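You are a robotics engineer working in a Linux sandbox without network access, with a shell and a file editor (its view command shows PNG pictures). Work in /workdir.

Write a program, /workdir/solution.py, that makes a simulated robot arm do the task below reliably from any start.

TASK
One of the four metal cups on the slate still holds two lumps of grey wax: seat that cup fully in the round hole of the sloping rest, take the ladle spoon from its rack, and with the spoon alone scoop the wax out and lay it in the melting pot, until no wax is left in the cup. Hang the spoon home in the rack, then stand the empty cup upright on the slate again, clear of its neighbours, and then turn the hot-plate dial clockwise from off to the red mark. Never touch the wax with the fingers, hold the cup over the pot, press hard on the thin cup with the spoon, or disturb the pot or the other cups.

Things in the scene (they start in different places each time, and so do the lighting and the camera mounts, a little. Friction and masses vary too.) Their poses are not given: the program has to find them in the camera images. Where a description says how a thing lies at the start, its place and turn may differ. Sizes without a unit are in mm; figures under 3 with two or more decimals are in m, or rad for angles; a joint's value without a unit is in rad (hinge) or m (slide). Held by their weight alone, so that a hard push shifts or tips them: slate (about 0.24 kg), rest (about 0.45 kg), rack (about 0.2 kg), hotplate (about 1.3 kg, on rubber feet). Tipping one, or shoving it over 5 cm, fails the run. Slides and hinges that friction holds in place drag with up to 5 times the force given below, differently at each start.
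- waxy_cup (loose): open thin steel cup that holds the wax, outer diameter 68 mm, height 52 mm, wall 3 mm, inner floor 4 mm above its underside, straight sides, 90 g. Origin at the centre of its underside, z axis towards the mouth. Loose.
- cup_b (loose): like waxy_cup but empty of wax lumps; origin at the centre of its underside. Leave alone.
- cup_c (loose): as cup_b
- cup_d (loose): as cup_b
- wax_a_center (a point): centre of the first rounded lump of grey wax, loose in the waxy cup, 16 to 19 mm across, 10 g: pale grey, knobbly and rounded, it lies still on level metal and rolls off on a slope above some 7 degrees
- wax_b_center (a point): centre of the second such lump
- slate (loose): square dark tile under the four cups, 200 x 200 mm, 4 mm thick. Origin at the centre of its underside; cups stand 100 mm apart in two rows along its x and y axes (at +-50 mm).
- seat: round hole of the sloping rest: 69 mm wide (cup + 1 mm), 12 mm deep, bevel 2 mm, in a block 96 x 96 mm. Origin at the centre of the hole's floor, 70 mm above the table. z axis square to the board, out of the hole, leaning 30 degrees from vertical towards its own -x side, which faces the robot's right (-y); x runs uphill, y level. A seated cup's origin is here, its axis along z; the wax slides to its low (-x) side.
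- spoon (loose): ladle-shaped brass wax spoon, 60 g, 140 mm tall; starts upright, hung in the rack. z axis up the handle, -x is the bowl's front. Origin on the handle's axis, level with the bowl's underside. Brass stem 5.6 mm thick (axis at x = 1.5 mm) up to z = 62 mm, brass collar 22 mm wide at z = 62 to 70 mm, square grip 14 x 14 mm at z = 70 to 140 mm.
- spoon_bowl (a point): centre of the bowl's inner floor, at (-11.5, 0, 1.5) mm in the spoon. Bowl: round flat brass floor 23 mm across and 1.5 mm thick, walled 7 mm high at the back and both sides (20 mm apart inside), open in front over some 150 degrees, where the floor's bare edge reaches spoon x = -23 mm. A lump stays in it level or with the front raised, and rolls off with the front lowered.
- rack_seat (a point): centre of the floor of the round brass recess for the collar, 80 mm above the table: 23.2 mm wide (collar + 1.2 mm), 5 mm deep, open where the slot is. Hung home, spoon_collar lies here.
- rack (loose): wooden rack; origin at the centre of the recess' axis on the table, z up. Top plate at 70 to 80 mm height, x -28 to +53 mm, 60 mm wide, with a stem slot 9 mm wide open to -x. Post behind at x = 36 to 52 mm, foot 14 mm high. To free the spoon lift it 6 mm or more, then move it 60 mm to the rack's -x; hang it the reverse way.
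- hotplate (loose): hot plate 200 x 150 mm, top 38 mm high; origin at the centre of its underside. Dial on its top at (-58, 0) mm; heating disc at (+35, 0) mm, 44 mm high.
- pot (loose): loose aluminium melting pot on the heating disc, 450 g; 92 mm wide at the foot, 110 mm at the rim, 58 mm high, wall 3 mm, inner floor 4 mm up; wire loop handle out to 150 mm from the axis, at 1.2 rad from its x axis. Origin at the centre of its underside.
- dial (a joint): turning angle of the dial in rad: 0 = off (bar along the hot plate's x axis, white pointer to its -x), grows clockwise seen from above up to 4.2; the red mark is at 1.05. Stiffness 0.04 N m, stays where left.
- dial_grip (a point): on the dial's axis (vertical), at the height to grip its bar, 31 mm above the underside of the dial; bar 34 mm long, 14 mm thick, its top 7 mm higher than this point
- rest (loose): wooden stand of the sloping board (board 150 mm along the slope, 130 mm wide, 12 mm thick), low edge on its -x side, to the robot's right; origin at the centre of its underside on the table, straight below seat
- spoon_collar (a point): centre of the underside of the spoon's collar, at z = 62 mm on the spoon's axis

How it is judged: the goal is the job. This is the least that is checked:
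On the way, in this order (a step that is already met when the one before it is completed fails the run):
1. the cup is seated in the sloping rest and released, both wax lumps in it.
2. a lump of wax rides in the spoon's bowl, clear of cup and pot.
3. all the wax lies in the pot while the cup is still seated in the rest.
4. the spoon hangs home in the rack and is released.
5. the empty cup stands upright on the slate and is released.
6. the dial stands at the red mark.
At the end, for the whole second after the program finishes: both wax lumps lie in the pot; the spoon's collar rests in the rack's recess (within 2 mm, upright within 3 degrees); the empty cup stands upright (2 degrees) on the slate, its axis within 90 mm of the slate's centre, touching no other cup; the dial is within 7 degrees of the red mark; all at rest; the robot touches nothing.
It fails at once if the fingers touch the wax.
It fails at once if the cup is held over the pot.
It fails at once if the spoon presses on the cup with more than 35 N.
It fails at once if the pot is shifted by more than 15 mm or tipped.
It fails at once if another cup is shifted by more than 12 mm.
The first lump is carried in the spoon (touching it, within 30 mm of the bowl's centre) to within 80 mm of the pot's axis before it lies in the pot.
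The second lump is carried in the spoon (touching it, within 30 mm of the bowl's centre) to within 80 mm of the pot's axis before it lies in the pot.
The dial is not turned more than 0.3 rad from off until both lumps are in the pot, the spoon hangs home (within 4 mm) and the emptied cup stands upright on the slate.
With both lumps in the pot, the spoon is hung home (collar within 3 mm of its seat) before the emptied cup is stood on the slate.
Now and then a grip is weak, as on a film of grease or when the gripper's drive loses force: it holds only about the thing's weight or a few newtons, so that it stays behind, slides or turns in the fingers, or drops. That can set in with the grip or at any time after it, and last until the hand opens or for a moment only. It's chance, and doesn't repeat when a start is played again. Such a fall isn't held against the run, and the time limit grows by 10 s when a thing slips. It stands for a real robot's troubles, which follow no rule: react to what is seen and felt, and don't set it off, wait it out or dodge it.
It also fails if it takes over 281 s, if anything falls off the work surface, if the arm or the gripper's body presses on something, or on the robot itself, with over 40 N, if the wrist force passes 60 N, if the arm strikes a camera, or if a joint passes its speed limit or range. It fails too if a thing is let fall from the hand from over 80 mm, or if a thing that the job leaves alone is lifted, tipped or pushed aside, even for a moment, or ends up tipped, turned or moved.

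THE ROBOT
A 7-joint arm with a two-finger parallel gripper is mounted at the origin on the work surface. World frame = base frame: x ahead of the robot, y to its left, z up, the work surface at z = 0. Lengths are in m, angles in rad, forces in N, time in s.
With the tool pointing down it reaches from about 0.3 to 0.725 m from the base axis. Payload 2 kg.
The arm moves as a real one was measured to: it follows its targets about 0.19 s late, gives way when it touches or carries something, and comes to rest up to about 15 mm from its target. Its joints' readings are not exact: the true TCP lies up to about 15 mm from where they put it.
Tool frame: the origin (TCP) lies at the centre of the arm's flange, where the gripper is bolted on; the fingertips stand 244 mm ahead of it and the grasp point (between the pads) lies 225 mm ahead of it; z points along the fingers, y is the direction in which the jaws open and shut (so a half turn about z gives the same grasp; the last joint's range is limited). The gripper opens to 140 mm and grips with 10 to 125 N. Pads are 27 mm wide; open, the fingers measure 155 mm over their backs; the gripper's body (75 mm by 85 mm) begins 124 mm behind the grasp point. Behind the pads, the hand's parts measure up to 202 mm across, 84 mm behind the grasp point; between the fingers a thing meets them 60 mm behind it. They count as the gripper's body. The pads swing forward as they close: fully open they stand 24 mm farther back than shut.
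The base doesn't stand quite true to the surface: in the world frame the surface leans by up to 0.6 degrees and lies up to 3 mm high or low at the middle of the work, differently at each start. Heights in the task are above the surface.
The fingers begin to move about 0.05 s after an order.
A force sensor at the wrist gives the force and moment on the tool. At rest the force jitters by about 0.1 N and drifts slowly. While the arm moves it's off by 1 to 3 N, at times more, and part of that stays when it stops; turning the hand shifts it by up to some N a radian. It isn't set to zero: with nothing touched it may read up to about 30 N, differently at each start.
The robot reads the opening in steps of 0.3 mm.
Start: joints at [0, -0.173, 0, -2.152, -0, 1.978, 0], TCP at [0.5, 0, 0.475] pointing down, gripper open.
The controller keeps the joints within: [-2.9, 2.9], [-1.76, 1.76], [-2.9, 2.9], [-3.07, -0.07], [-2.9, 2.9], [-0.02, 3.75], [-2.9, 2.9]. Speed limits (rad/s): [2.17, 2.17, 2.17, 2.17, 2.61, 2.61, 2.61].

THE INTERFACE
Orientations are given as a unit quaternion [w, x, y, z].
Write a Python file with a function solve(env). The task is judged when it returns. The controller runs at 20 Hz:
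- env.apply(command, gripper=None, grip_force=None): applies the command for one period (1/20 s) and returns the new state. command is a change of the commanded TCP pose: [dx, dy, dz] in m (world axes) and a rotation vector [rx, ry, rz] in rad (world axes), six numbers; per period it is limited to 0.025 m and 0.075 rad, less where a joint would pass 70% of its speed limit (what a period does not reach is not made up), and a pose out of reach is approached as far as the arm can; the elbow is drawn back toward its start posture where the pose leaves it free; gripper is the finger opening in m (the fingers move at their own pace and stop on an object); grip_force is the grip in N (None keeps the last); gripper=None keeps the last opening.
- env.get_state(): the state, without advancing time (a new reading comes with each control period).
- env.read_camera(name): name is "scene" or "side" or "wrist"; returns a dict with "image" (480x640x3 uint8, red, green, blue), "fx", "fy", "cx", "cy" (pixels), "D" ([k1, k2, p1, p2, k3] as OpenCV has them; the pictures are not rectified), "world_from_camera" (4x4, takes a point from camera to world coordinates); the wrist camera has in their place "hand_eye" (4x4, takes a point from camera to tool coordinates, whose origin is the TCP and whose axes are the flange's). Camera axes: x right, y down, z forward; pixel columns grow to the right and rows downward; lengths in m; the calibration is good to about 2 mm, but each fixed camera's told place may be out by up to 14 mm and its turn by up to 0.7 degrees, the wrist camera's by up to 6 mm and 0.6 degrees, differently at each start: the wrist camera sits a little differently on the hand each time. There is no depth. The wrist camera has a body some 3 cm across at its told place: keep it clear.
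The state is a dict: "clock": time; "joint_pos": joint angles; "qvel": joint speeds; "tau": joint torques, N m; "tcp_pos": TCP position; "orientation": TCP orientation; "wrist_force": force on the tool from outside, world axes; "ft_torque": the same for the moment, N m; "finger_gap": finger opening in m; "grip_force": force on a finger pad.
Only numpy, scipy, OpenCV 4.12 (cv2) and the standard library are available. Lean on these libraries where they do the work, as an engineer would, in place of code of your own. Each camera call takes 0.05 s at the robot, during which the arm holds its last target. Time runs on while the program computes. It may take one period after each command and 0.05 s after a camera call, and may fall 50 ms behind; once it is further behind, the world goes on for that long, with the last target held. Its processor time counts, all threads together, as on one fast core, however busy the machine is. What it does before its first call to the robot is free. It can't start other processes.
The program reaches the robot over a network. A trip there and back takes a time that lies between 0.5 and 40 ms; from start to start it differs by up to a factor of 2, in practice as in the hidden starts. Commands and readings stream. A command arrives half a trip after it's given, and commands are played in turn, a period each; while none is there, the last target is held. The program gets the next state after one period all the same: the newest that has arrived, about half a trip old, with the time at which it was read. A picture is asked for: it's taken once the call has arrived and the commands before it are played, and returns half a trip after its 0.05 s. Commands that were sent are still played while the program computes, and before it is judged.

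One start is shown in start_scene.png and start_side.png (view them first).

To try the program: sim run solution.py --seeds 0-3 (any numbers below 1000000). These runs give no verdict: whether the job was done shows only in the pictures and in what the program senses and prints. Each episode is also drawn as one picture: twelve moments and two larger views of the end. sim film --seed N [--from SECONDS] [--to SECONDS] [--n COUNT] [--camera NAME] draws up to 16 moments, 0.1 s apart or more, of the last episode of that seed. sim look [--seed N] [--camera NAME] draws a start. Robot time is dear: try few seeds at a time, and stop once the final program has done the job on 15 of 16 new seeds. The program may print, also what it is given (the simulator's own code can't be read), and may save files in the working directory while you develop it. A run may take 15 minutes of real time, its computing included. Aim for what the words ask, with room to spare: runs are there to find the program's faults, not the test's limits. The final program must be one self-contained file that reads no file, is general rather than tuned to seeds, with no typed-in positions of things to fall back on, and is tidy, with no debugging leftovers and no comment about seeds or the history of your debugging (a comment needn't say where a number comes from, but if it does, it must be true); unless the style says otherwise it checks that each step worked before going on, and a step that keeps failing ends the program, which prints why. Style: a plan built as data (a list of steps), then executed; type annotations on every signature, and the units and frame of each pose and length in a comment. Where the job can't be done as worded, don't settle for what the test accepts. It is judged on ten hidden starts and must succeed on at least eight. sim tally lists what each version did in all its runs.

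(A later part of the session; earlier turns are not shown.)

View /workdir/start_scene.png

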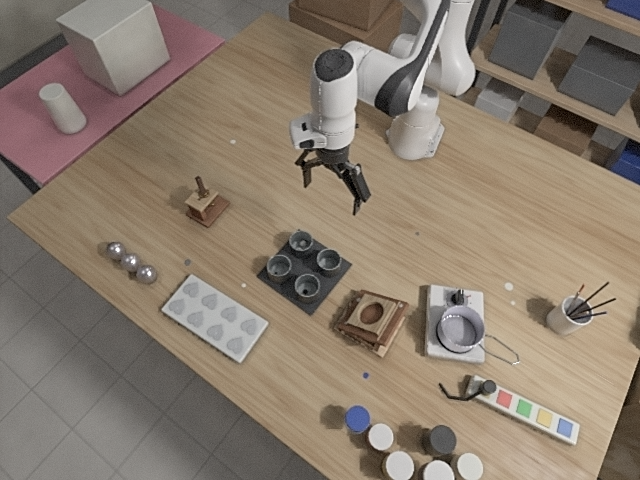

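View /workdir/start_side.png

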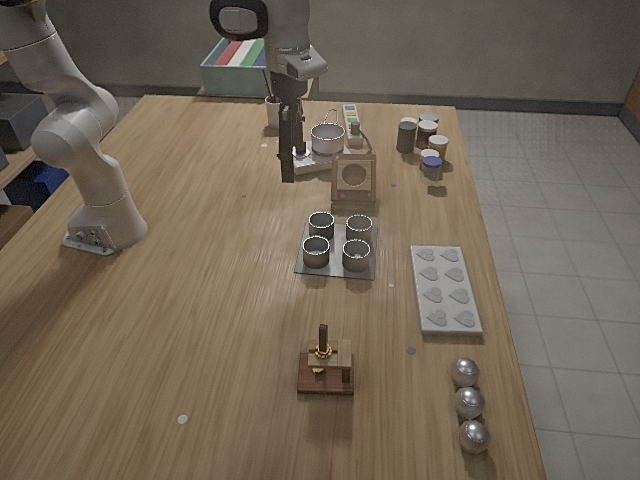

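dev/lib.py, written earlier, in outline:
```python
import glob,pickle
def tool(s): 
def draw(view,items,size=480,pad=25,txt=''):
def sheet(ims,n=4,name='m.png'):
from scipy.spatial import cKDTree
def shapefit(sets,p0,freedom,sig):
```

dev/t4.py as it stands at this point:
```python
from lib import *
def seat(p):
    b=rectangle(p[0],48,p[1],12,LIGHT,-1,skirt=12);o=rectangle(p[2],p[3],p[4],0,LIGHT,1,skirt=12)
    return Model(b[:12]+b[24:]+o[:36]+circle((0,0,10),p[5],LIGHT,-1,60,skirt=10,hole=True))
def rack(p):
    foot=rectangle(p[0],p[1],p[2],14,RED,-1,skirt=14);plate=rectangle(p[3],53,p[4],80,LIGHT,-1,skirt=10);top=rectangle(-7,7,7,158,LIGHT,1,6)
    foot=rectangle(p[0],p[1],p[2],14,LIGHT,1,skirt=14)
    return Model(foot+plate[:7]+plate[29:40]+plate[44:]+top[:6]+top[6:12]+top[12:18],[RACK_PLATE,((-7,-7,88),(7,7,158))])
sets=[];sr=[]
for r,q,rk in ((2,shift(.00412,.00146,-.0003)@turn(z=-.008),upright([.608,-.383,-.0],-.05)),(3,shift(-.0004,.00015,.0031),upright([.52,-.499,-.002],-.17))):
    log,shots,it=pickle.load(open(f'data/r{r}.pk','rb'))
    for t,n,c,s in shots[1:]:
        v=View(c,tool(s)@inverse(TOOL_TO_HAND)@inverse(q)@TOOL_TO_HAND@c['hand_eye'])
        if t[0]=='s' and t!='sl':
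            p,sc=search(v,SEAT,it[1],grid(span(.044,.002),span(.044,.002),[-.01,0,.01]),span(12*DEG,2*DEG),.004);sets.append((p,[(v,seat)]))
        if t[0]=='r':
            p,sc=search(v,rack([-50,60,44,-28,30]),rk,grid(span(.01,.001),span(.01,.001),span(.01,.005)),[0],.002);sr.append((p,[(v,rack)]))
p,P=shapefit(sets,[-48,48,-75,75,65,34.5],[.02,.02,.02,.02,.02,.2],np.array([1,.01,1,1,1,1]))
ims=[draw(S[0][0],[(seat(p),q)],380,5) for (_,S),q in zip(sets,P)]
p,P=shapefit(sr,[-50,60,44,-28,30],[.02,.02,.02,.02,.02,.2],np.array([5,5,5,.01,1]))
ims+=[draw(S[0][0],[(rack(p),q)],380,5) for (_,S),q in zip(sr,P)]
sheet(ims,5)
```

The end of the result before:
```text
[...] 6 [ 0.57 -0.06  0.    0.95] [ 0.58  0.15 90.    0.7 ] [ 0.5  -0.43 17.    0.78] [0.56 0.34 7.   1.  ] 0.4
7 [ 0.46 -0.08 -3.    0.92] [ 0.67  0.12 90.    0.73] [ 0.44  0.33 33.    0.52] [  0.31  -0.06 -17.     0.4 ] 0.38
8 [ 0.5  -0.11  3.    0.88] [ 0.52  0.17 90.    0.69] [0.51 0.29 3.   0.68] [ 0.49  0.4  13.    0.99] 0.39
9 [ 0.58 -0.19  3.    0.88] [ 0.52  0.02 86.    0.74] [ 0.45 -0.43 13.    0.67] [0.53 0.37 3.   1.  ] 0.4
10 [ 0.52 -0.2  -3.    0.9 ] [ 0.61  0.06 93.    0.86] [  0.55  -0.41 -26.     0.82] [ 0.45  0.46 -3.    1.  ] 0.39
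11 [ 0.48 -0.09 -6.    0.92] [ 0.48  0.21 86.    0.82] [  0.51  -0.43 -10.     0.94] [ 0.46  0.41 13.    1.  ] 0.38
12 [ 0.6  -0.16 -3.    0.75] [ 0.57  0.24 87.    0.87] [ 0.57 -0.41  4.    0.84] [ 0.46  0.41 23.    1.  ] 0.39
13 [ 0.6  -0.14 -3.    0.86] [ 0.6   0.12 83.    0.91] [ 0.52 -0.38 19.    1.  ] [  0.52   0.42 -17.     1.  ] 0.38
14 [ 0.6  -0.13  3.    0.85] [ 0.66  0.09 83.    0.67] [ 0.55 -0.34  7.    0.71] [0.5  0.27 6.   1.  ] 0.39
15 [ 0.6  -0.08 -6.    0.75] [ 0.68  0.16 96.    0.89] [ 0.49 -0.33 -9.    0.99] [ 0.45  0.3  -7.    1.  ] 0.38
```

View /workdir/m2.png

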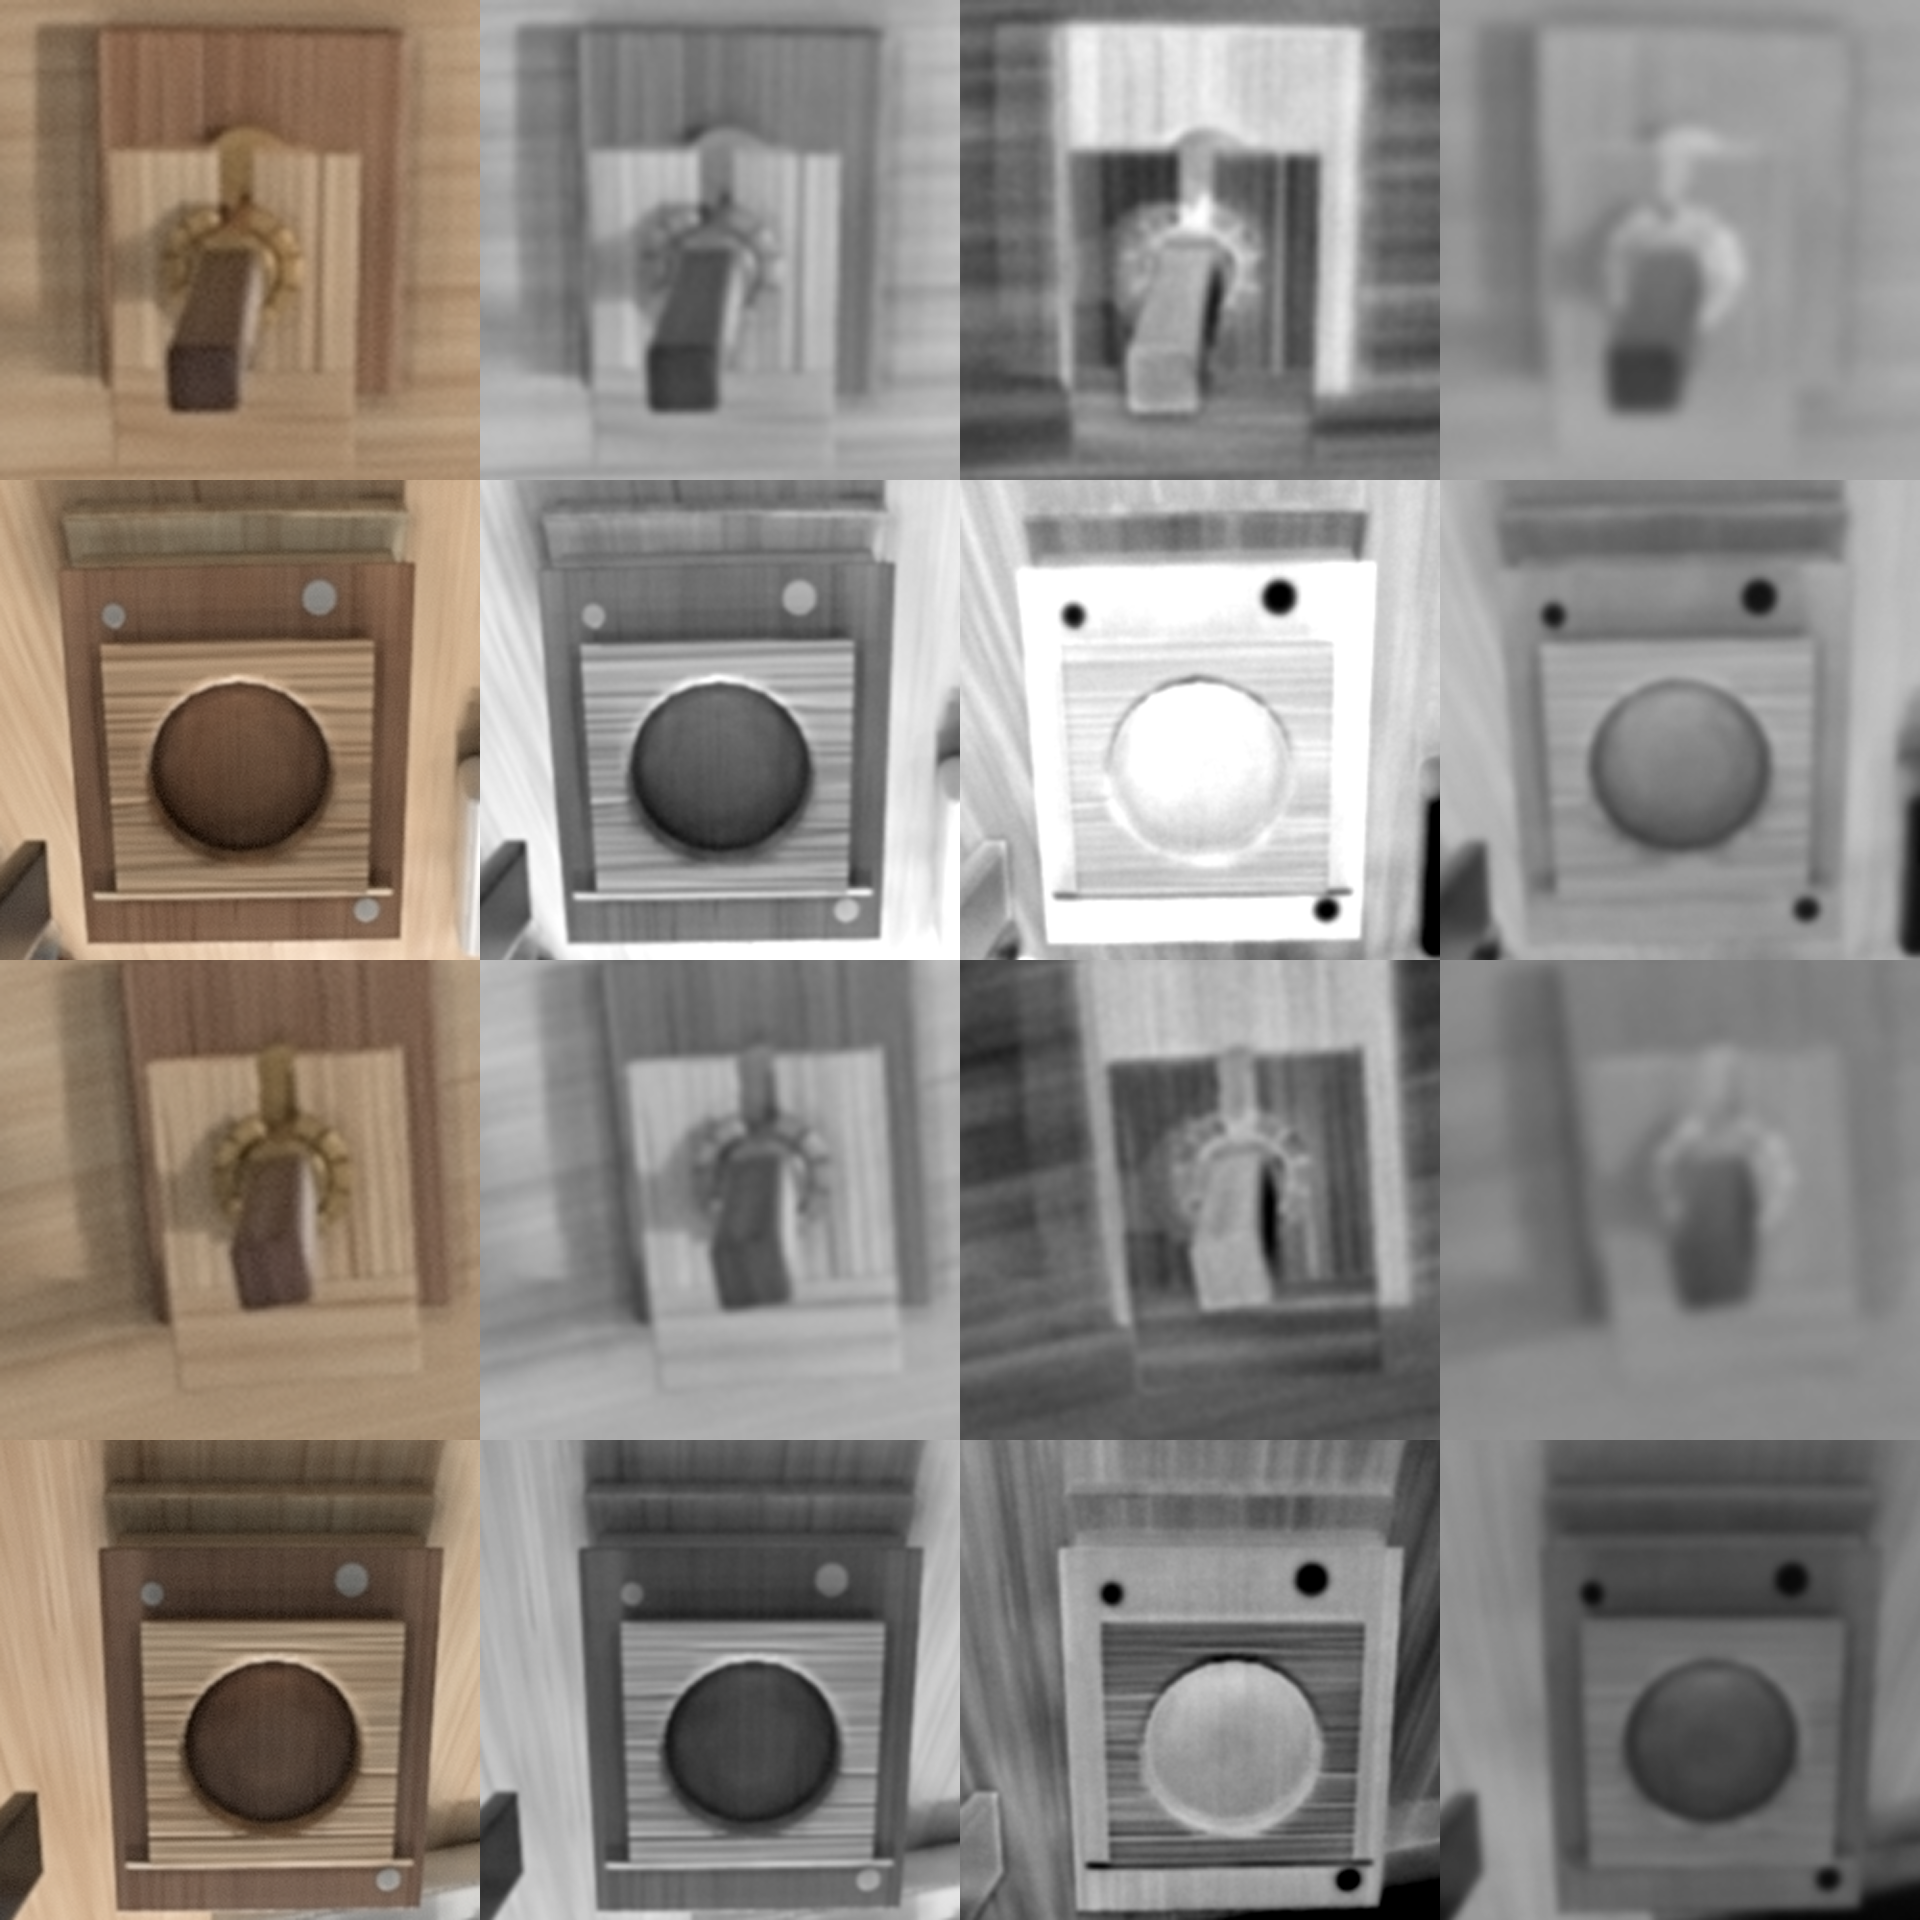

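```bash
cd /workdir; python3 - <<'E'
t=open('dev/t4.py').read()
a=t.index('def seat');b=t.index('sets=[]')
t=t[:a]+'''def seat(p):
    b=rectangle(p[0],48,p[1],12,LIGHT,-1);o=rectangle(p[2],p[3],p[4],0,RED,-1)
    return Model(b[:12]+b[24:]+o+circle((0,0,10),p[5],LIGHT,-1,48,hole=True,arc=(70,290)))
def rack(p):
    foot=rectangle(p[0],p[1],p[2],14,RED,-1,skirt=p[5]);plate=rectangle(p[3],53,p[4],80,RED,1,skirt=10);top=rectangle(-7,7,7,158,LIGHT,1,6)
    return Model(foot+plate[:7]+plate[29:40]+plate[44:]+top[:6]+top[6:12]+top[12:18],[RACK_PLATE,((-7,-7,88),(7,7,158))])
'''+t[b:]
t=t.replace('[-50,60,44,-28,30]','[-48,60,43,-28,30,14]').replace('[5,5,5,.01,1]','[5,5,5,.01,.3,3]').replace('np.array([1,.01,1,1,1,1])','np.array([.01,.01,3,3,1,1])')
open('dev/t4.py','w').write(t)
E
python3 dev/t4.py
```

View /workdir/m.png

```text
shape
 [-48.    48.   -74.89  72.78  63.96  33.49]
 mad
 0.14153831370934794
 [ 694.18  131.93   71.69  364.33 -432.86 1434.68]
 [ 693.75  133.49   70.88  372.92 -431.33 1438.  ]
 [ 693.74  134.26   71.03  372.68 -431.47 1438.91]
 [ 693.91  131.66   70.65  371.66 -430.14 1436.24]
 [ 693.61  131.65   70.    368.8  -429.21 1436.58]
 [ 593.38  151.29   68.54  391.03 -404.46 1577.46]
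 [ 592.37  152.86   68.03  399.74 -415.78 1577.64]
 [ 592.    153.7    68.21  401.33 -414.99 1578.64]
 [ 592.96  150.9    68.03  399.21 -409.99 1576.55]
 [ 592.7   150.84   67.58  396.44 -405.46 1577.66]
shape
 [-49.82  62.19  45.67 -28.    29.87  33.12]
 mad
 0.22989253901226195
 [ 613.14 -383.89  -16.8   -17.52    0.12  -45.7 ]
 [ 606.09 -382.8   -16.24  -16.85   12.29  -49.47]
 [ 613.5  -389.4   -22.08  -14.4    10.71  -66.46]
 [ 609.52 -381.06  -17.7   -26.39    8.57  -51.87]
 [ 611.04 -382.69  -15.1   -16.77    3.93  -46.28]
 [ 522.94 -501.75  -11.25  -29.5   -16.32 -173.22]
 [ 518.85 -498.91  -12.78  -26.54   -3.47 -178.91]
 [ 522.17 -504.44  -16.55  -19.52   -6.12 -174.42]
 [ 521.51 -498.38  -19.26  -32.9     4.28 -179.29]
 [ 521.57 -500.27  -11.86  -28.73   -6.02 -173.15]
```

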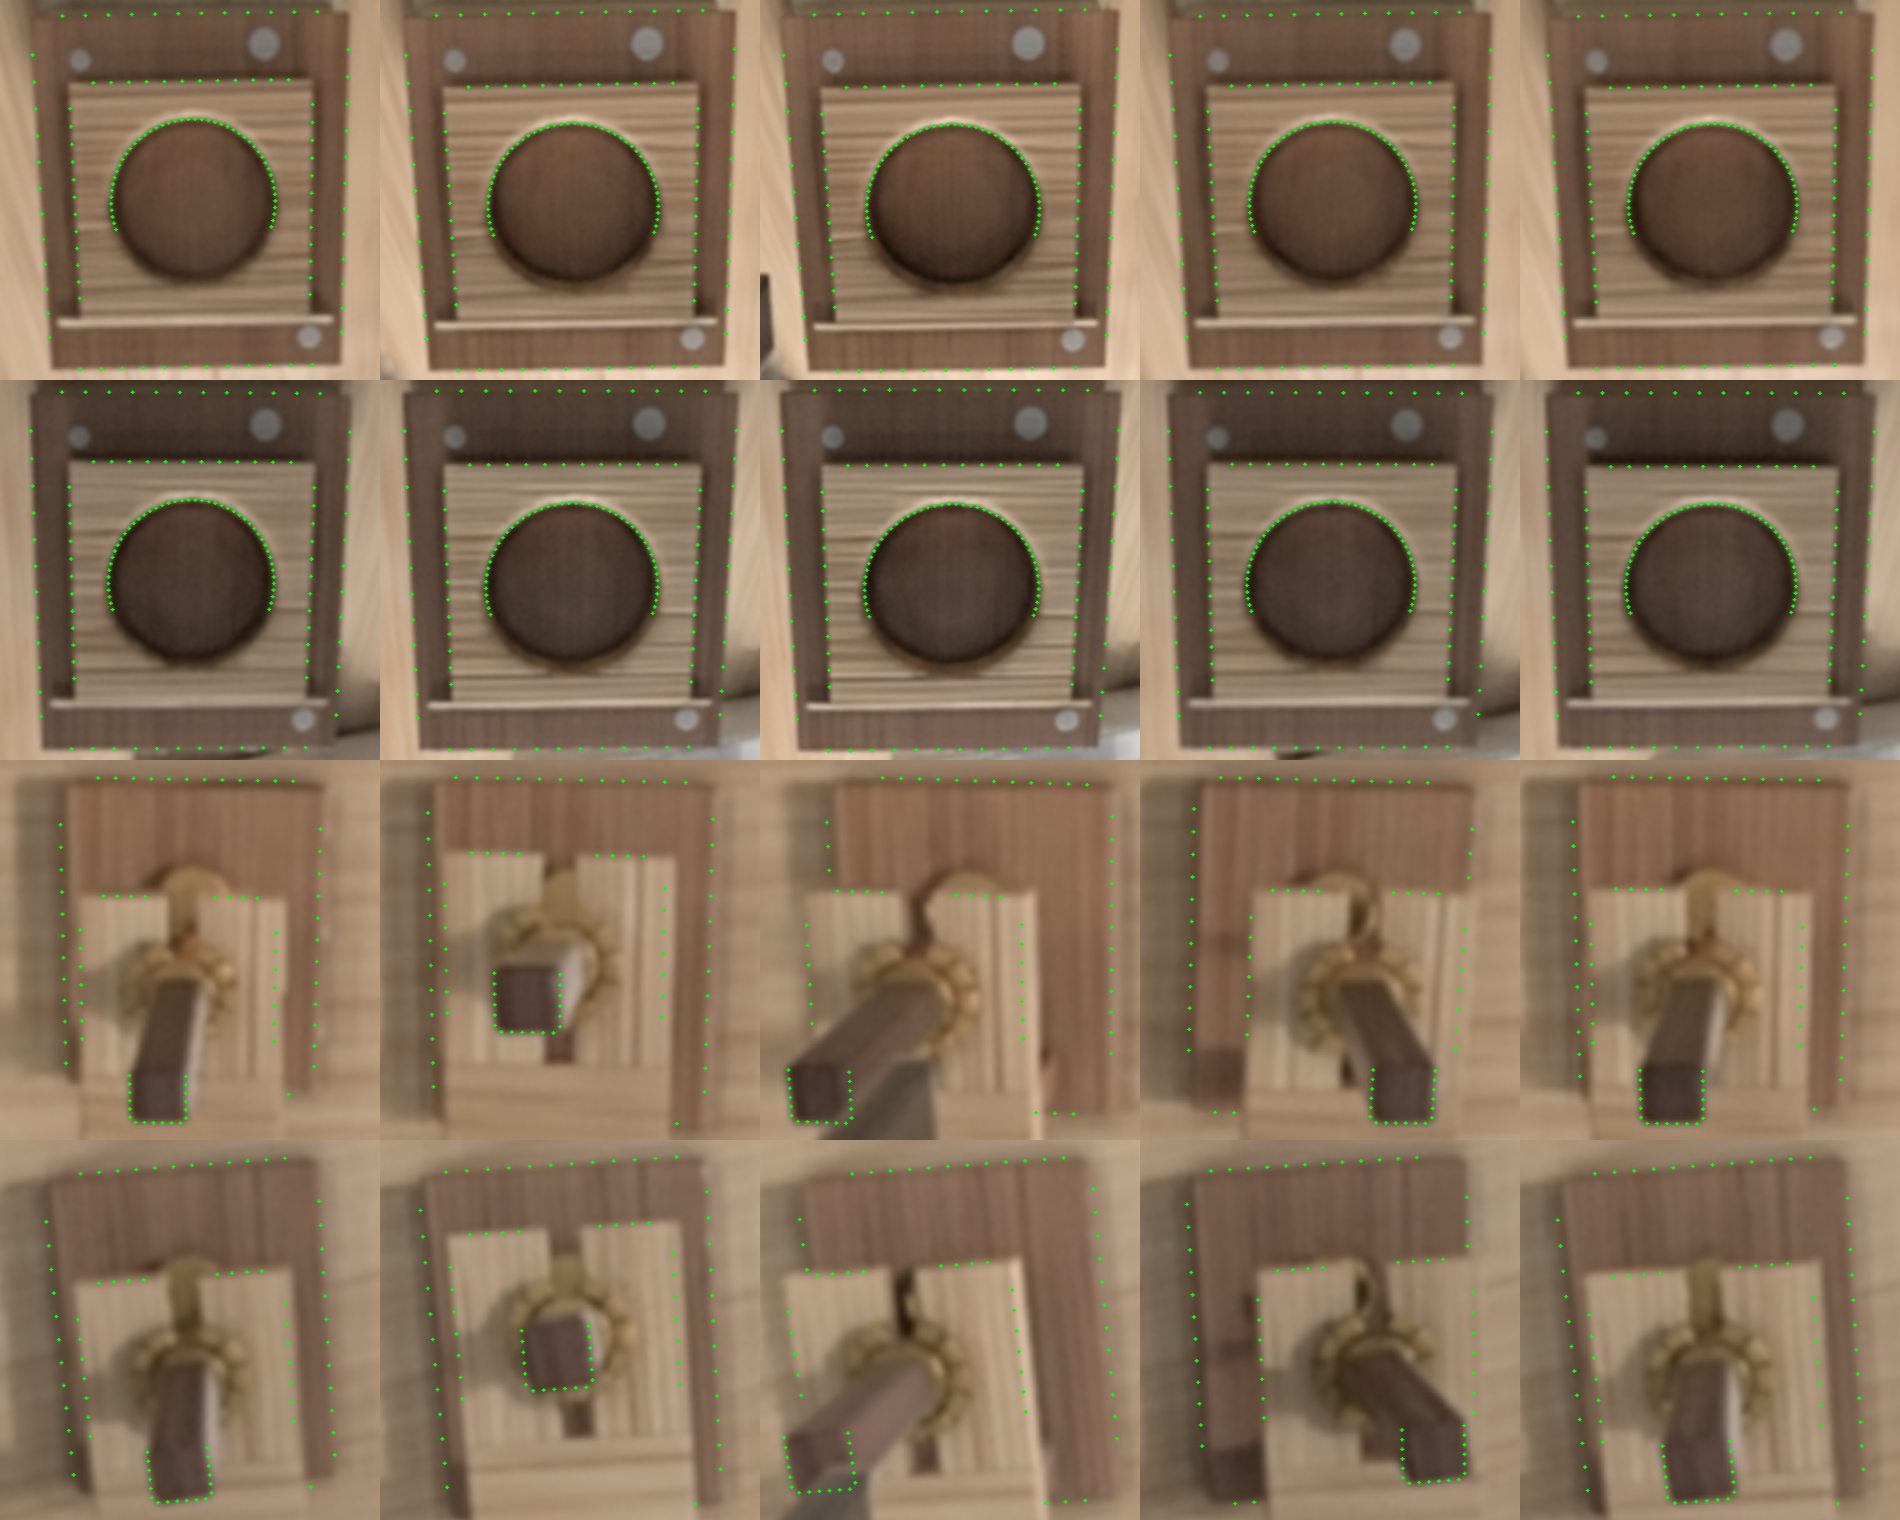

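```bash
cd /workdir; sed -i 's/skirt=p\[5\]/skirt=14/; s/top=rectangle(-7,7,7,158/top=rectangle(-p[5],p[5],p[5],158/; s/\[-48,60,43,-28,30,14\]/[-46,60,42,-28.3,30.3,6.6]/g; s/\[5,5,5,.01,.3,3\]/[5,5,5,.01,.01,.3]/; s/(-7,-7,88),(7,7,158)/(-6,-6,88),(6,6,157)/; s/\[-48,48,-75,75,65,34.5\]/[-48.4,48.4,-75,75,65,34.5]/' dev/t4.py; python3 dev/t4.py
```

View /workdir/m.png

```text
shape
 [-48.4   48.4  -75.51  73.36  64.47  33.76]
 mad
 0.14353444409386354
 [ 694.39  133.53   69.4   364.29 -432.55 1434.7 ]
 [ 693.96  135.05   69.14  372.49 -430.81 1437.99]
 [ 693.93  135.73   69.47  372.39 -431.41 1438.87]
 [ 694.15  133.47   68.45  371.51 -429.87 1436.32]
 [ 693.87  133.59   67.89  368.36 -429.   1436.53]
 [ 593.24  152.97   66.24  391.56 -403.67 1577.82]
 [ 592.2   154.53   66.25  399.59 -415.67 1577.83]
 [ 591.83  155.26   66.65  401.75 -415.4  1578.58]
 [ 592.79  152.81   65.81  398.98 -410.11 1576.46]
 [ 592.52  152.88   65.46  395.77 -405.61 1577.55]
shape
 [-51.82  62.39  46.26 -28.3   30.3    7.12]
 mad
 0.24255946404071868
 [ 612.49 -384.01  -21.08  -15.51   16.3   -48.17]
 [ 607.85 -383.22  -20.78  -16.01    3.79  -47.55]
 [ 613.24 -387.56  -21.42   -5.38   11.4   -63.98]
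 [ 609.73 -380.69  -19.99  -26.34   12.56  -45.08]
 [ 611.25 -382.97  -19.23  -15.33   12.81  -46.5 ]
 [ 523.24 -502.25  -16.75  -27.96   -4.82 -173.54]
 [ 520.44 -499.5   -18.21  -26.86  -11.44 -178.13]
 [ 523.08 -503.08  -15.7   -14.26  -13.25 -168.2 ]
 [ 522.14 -498.46  -22.29  -37.24    7.09 -178.07]
 [ 522.45 -500.72  -16.73  -27.24   -1.9  -173.13]
```

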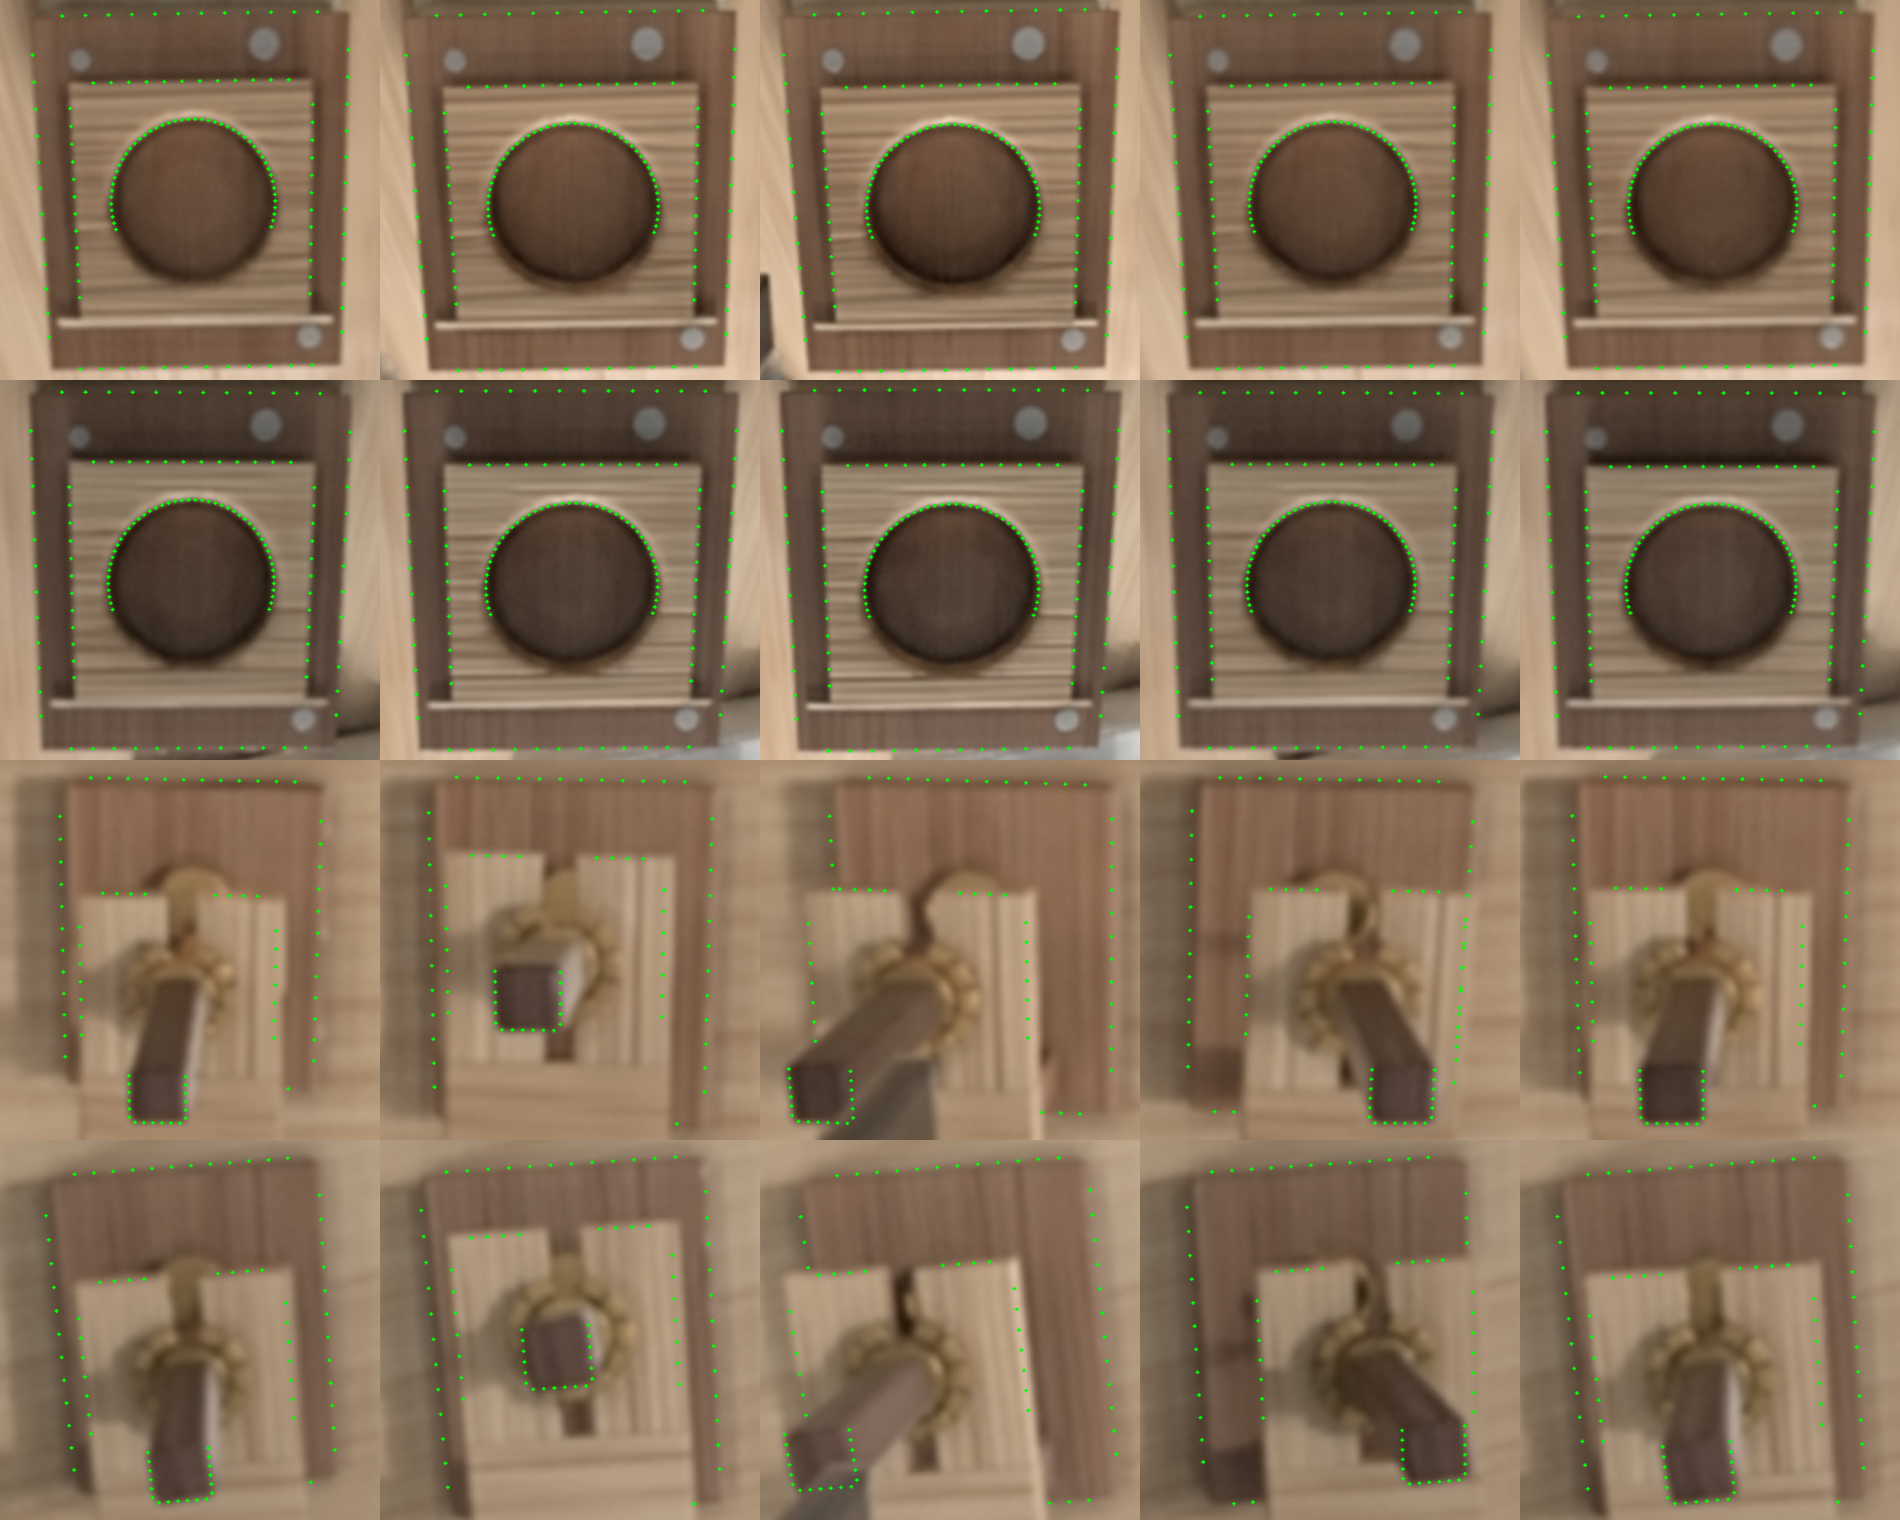

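```bash
cd /workdir; cat > dev/t6.py <<'E'
from lib import *
ims=[]
for r,q,rk in ((2,shift(.00412,.00146,-.0003)@turn(z=-.008),upright([.606,-.383,-.006],-.048)),(3,shift(-.0004,.00015,.0031),upright([.519,-.499,-.005],-.176))):
    log,shots,it=pickle.load(open(f'data/r{r}.pk','rb'))
    if r==3: continue
    for z in (14,80,158):
      for t,n,c,s in shots[1:]:
        if t in('r1','r2','r3','r4'):
            v=View(c,tool(s)@inverse(TOOL_TO_HAND)@inverse(q)@TOOL_TO_HAND@c['hand_eye'])
            X,Y=np.meshgrid(np.arange(-60,72,.25),np.arange(-60,60,.25),indexing='ij')
            im=cv2.remap(c['image'][...,::-1].copy(),v.project(transform(rk,np.stack([X,Y,0*X+z],-1)*MM)).astype('f4'),None,cv2.INTER_CUBIC)
            im[::40,::4]=(255,0,0);im[::4,::40]=(255,0,0);im[240,::2]=im[::2,240]=(0,255,0);ims.append(im)
sheet(ims,4)
E
python3 dev/t6.py
```

View /workdir/m.png

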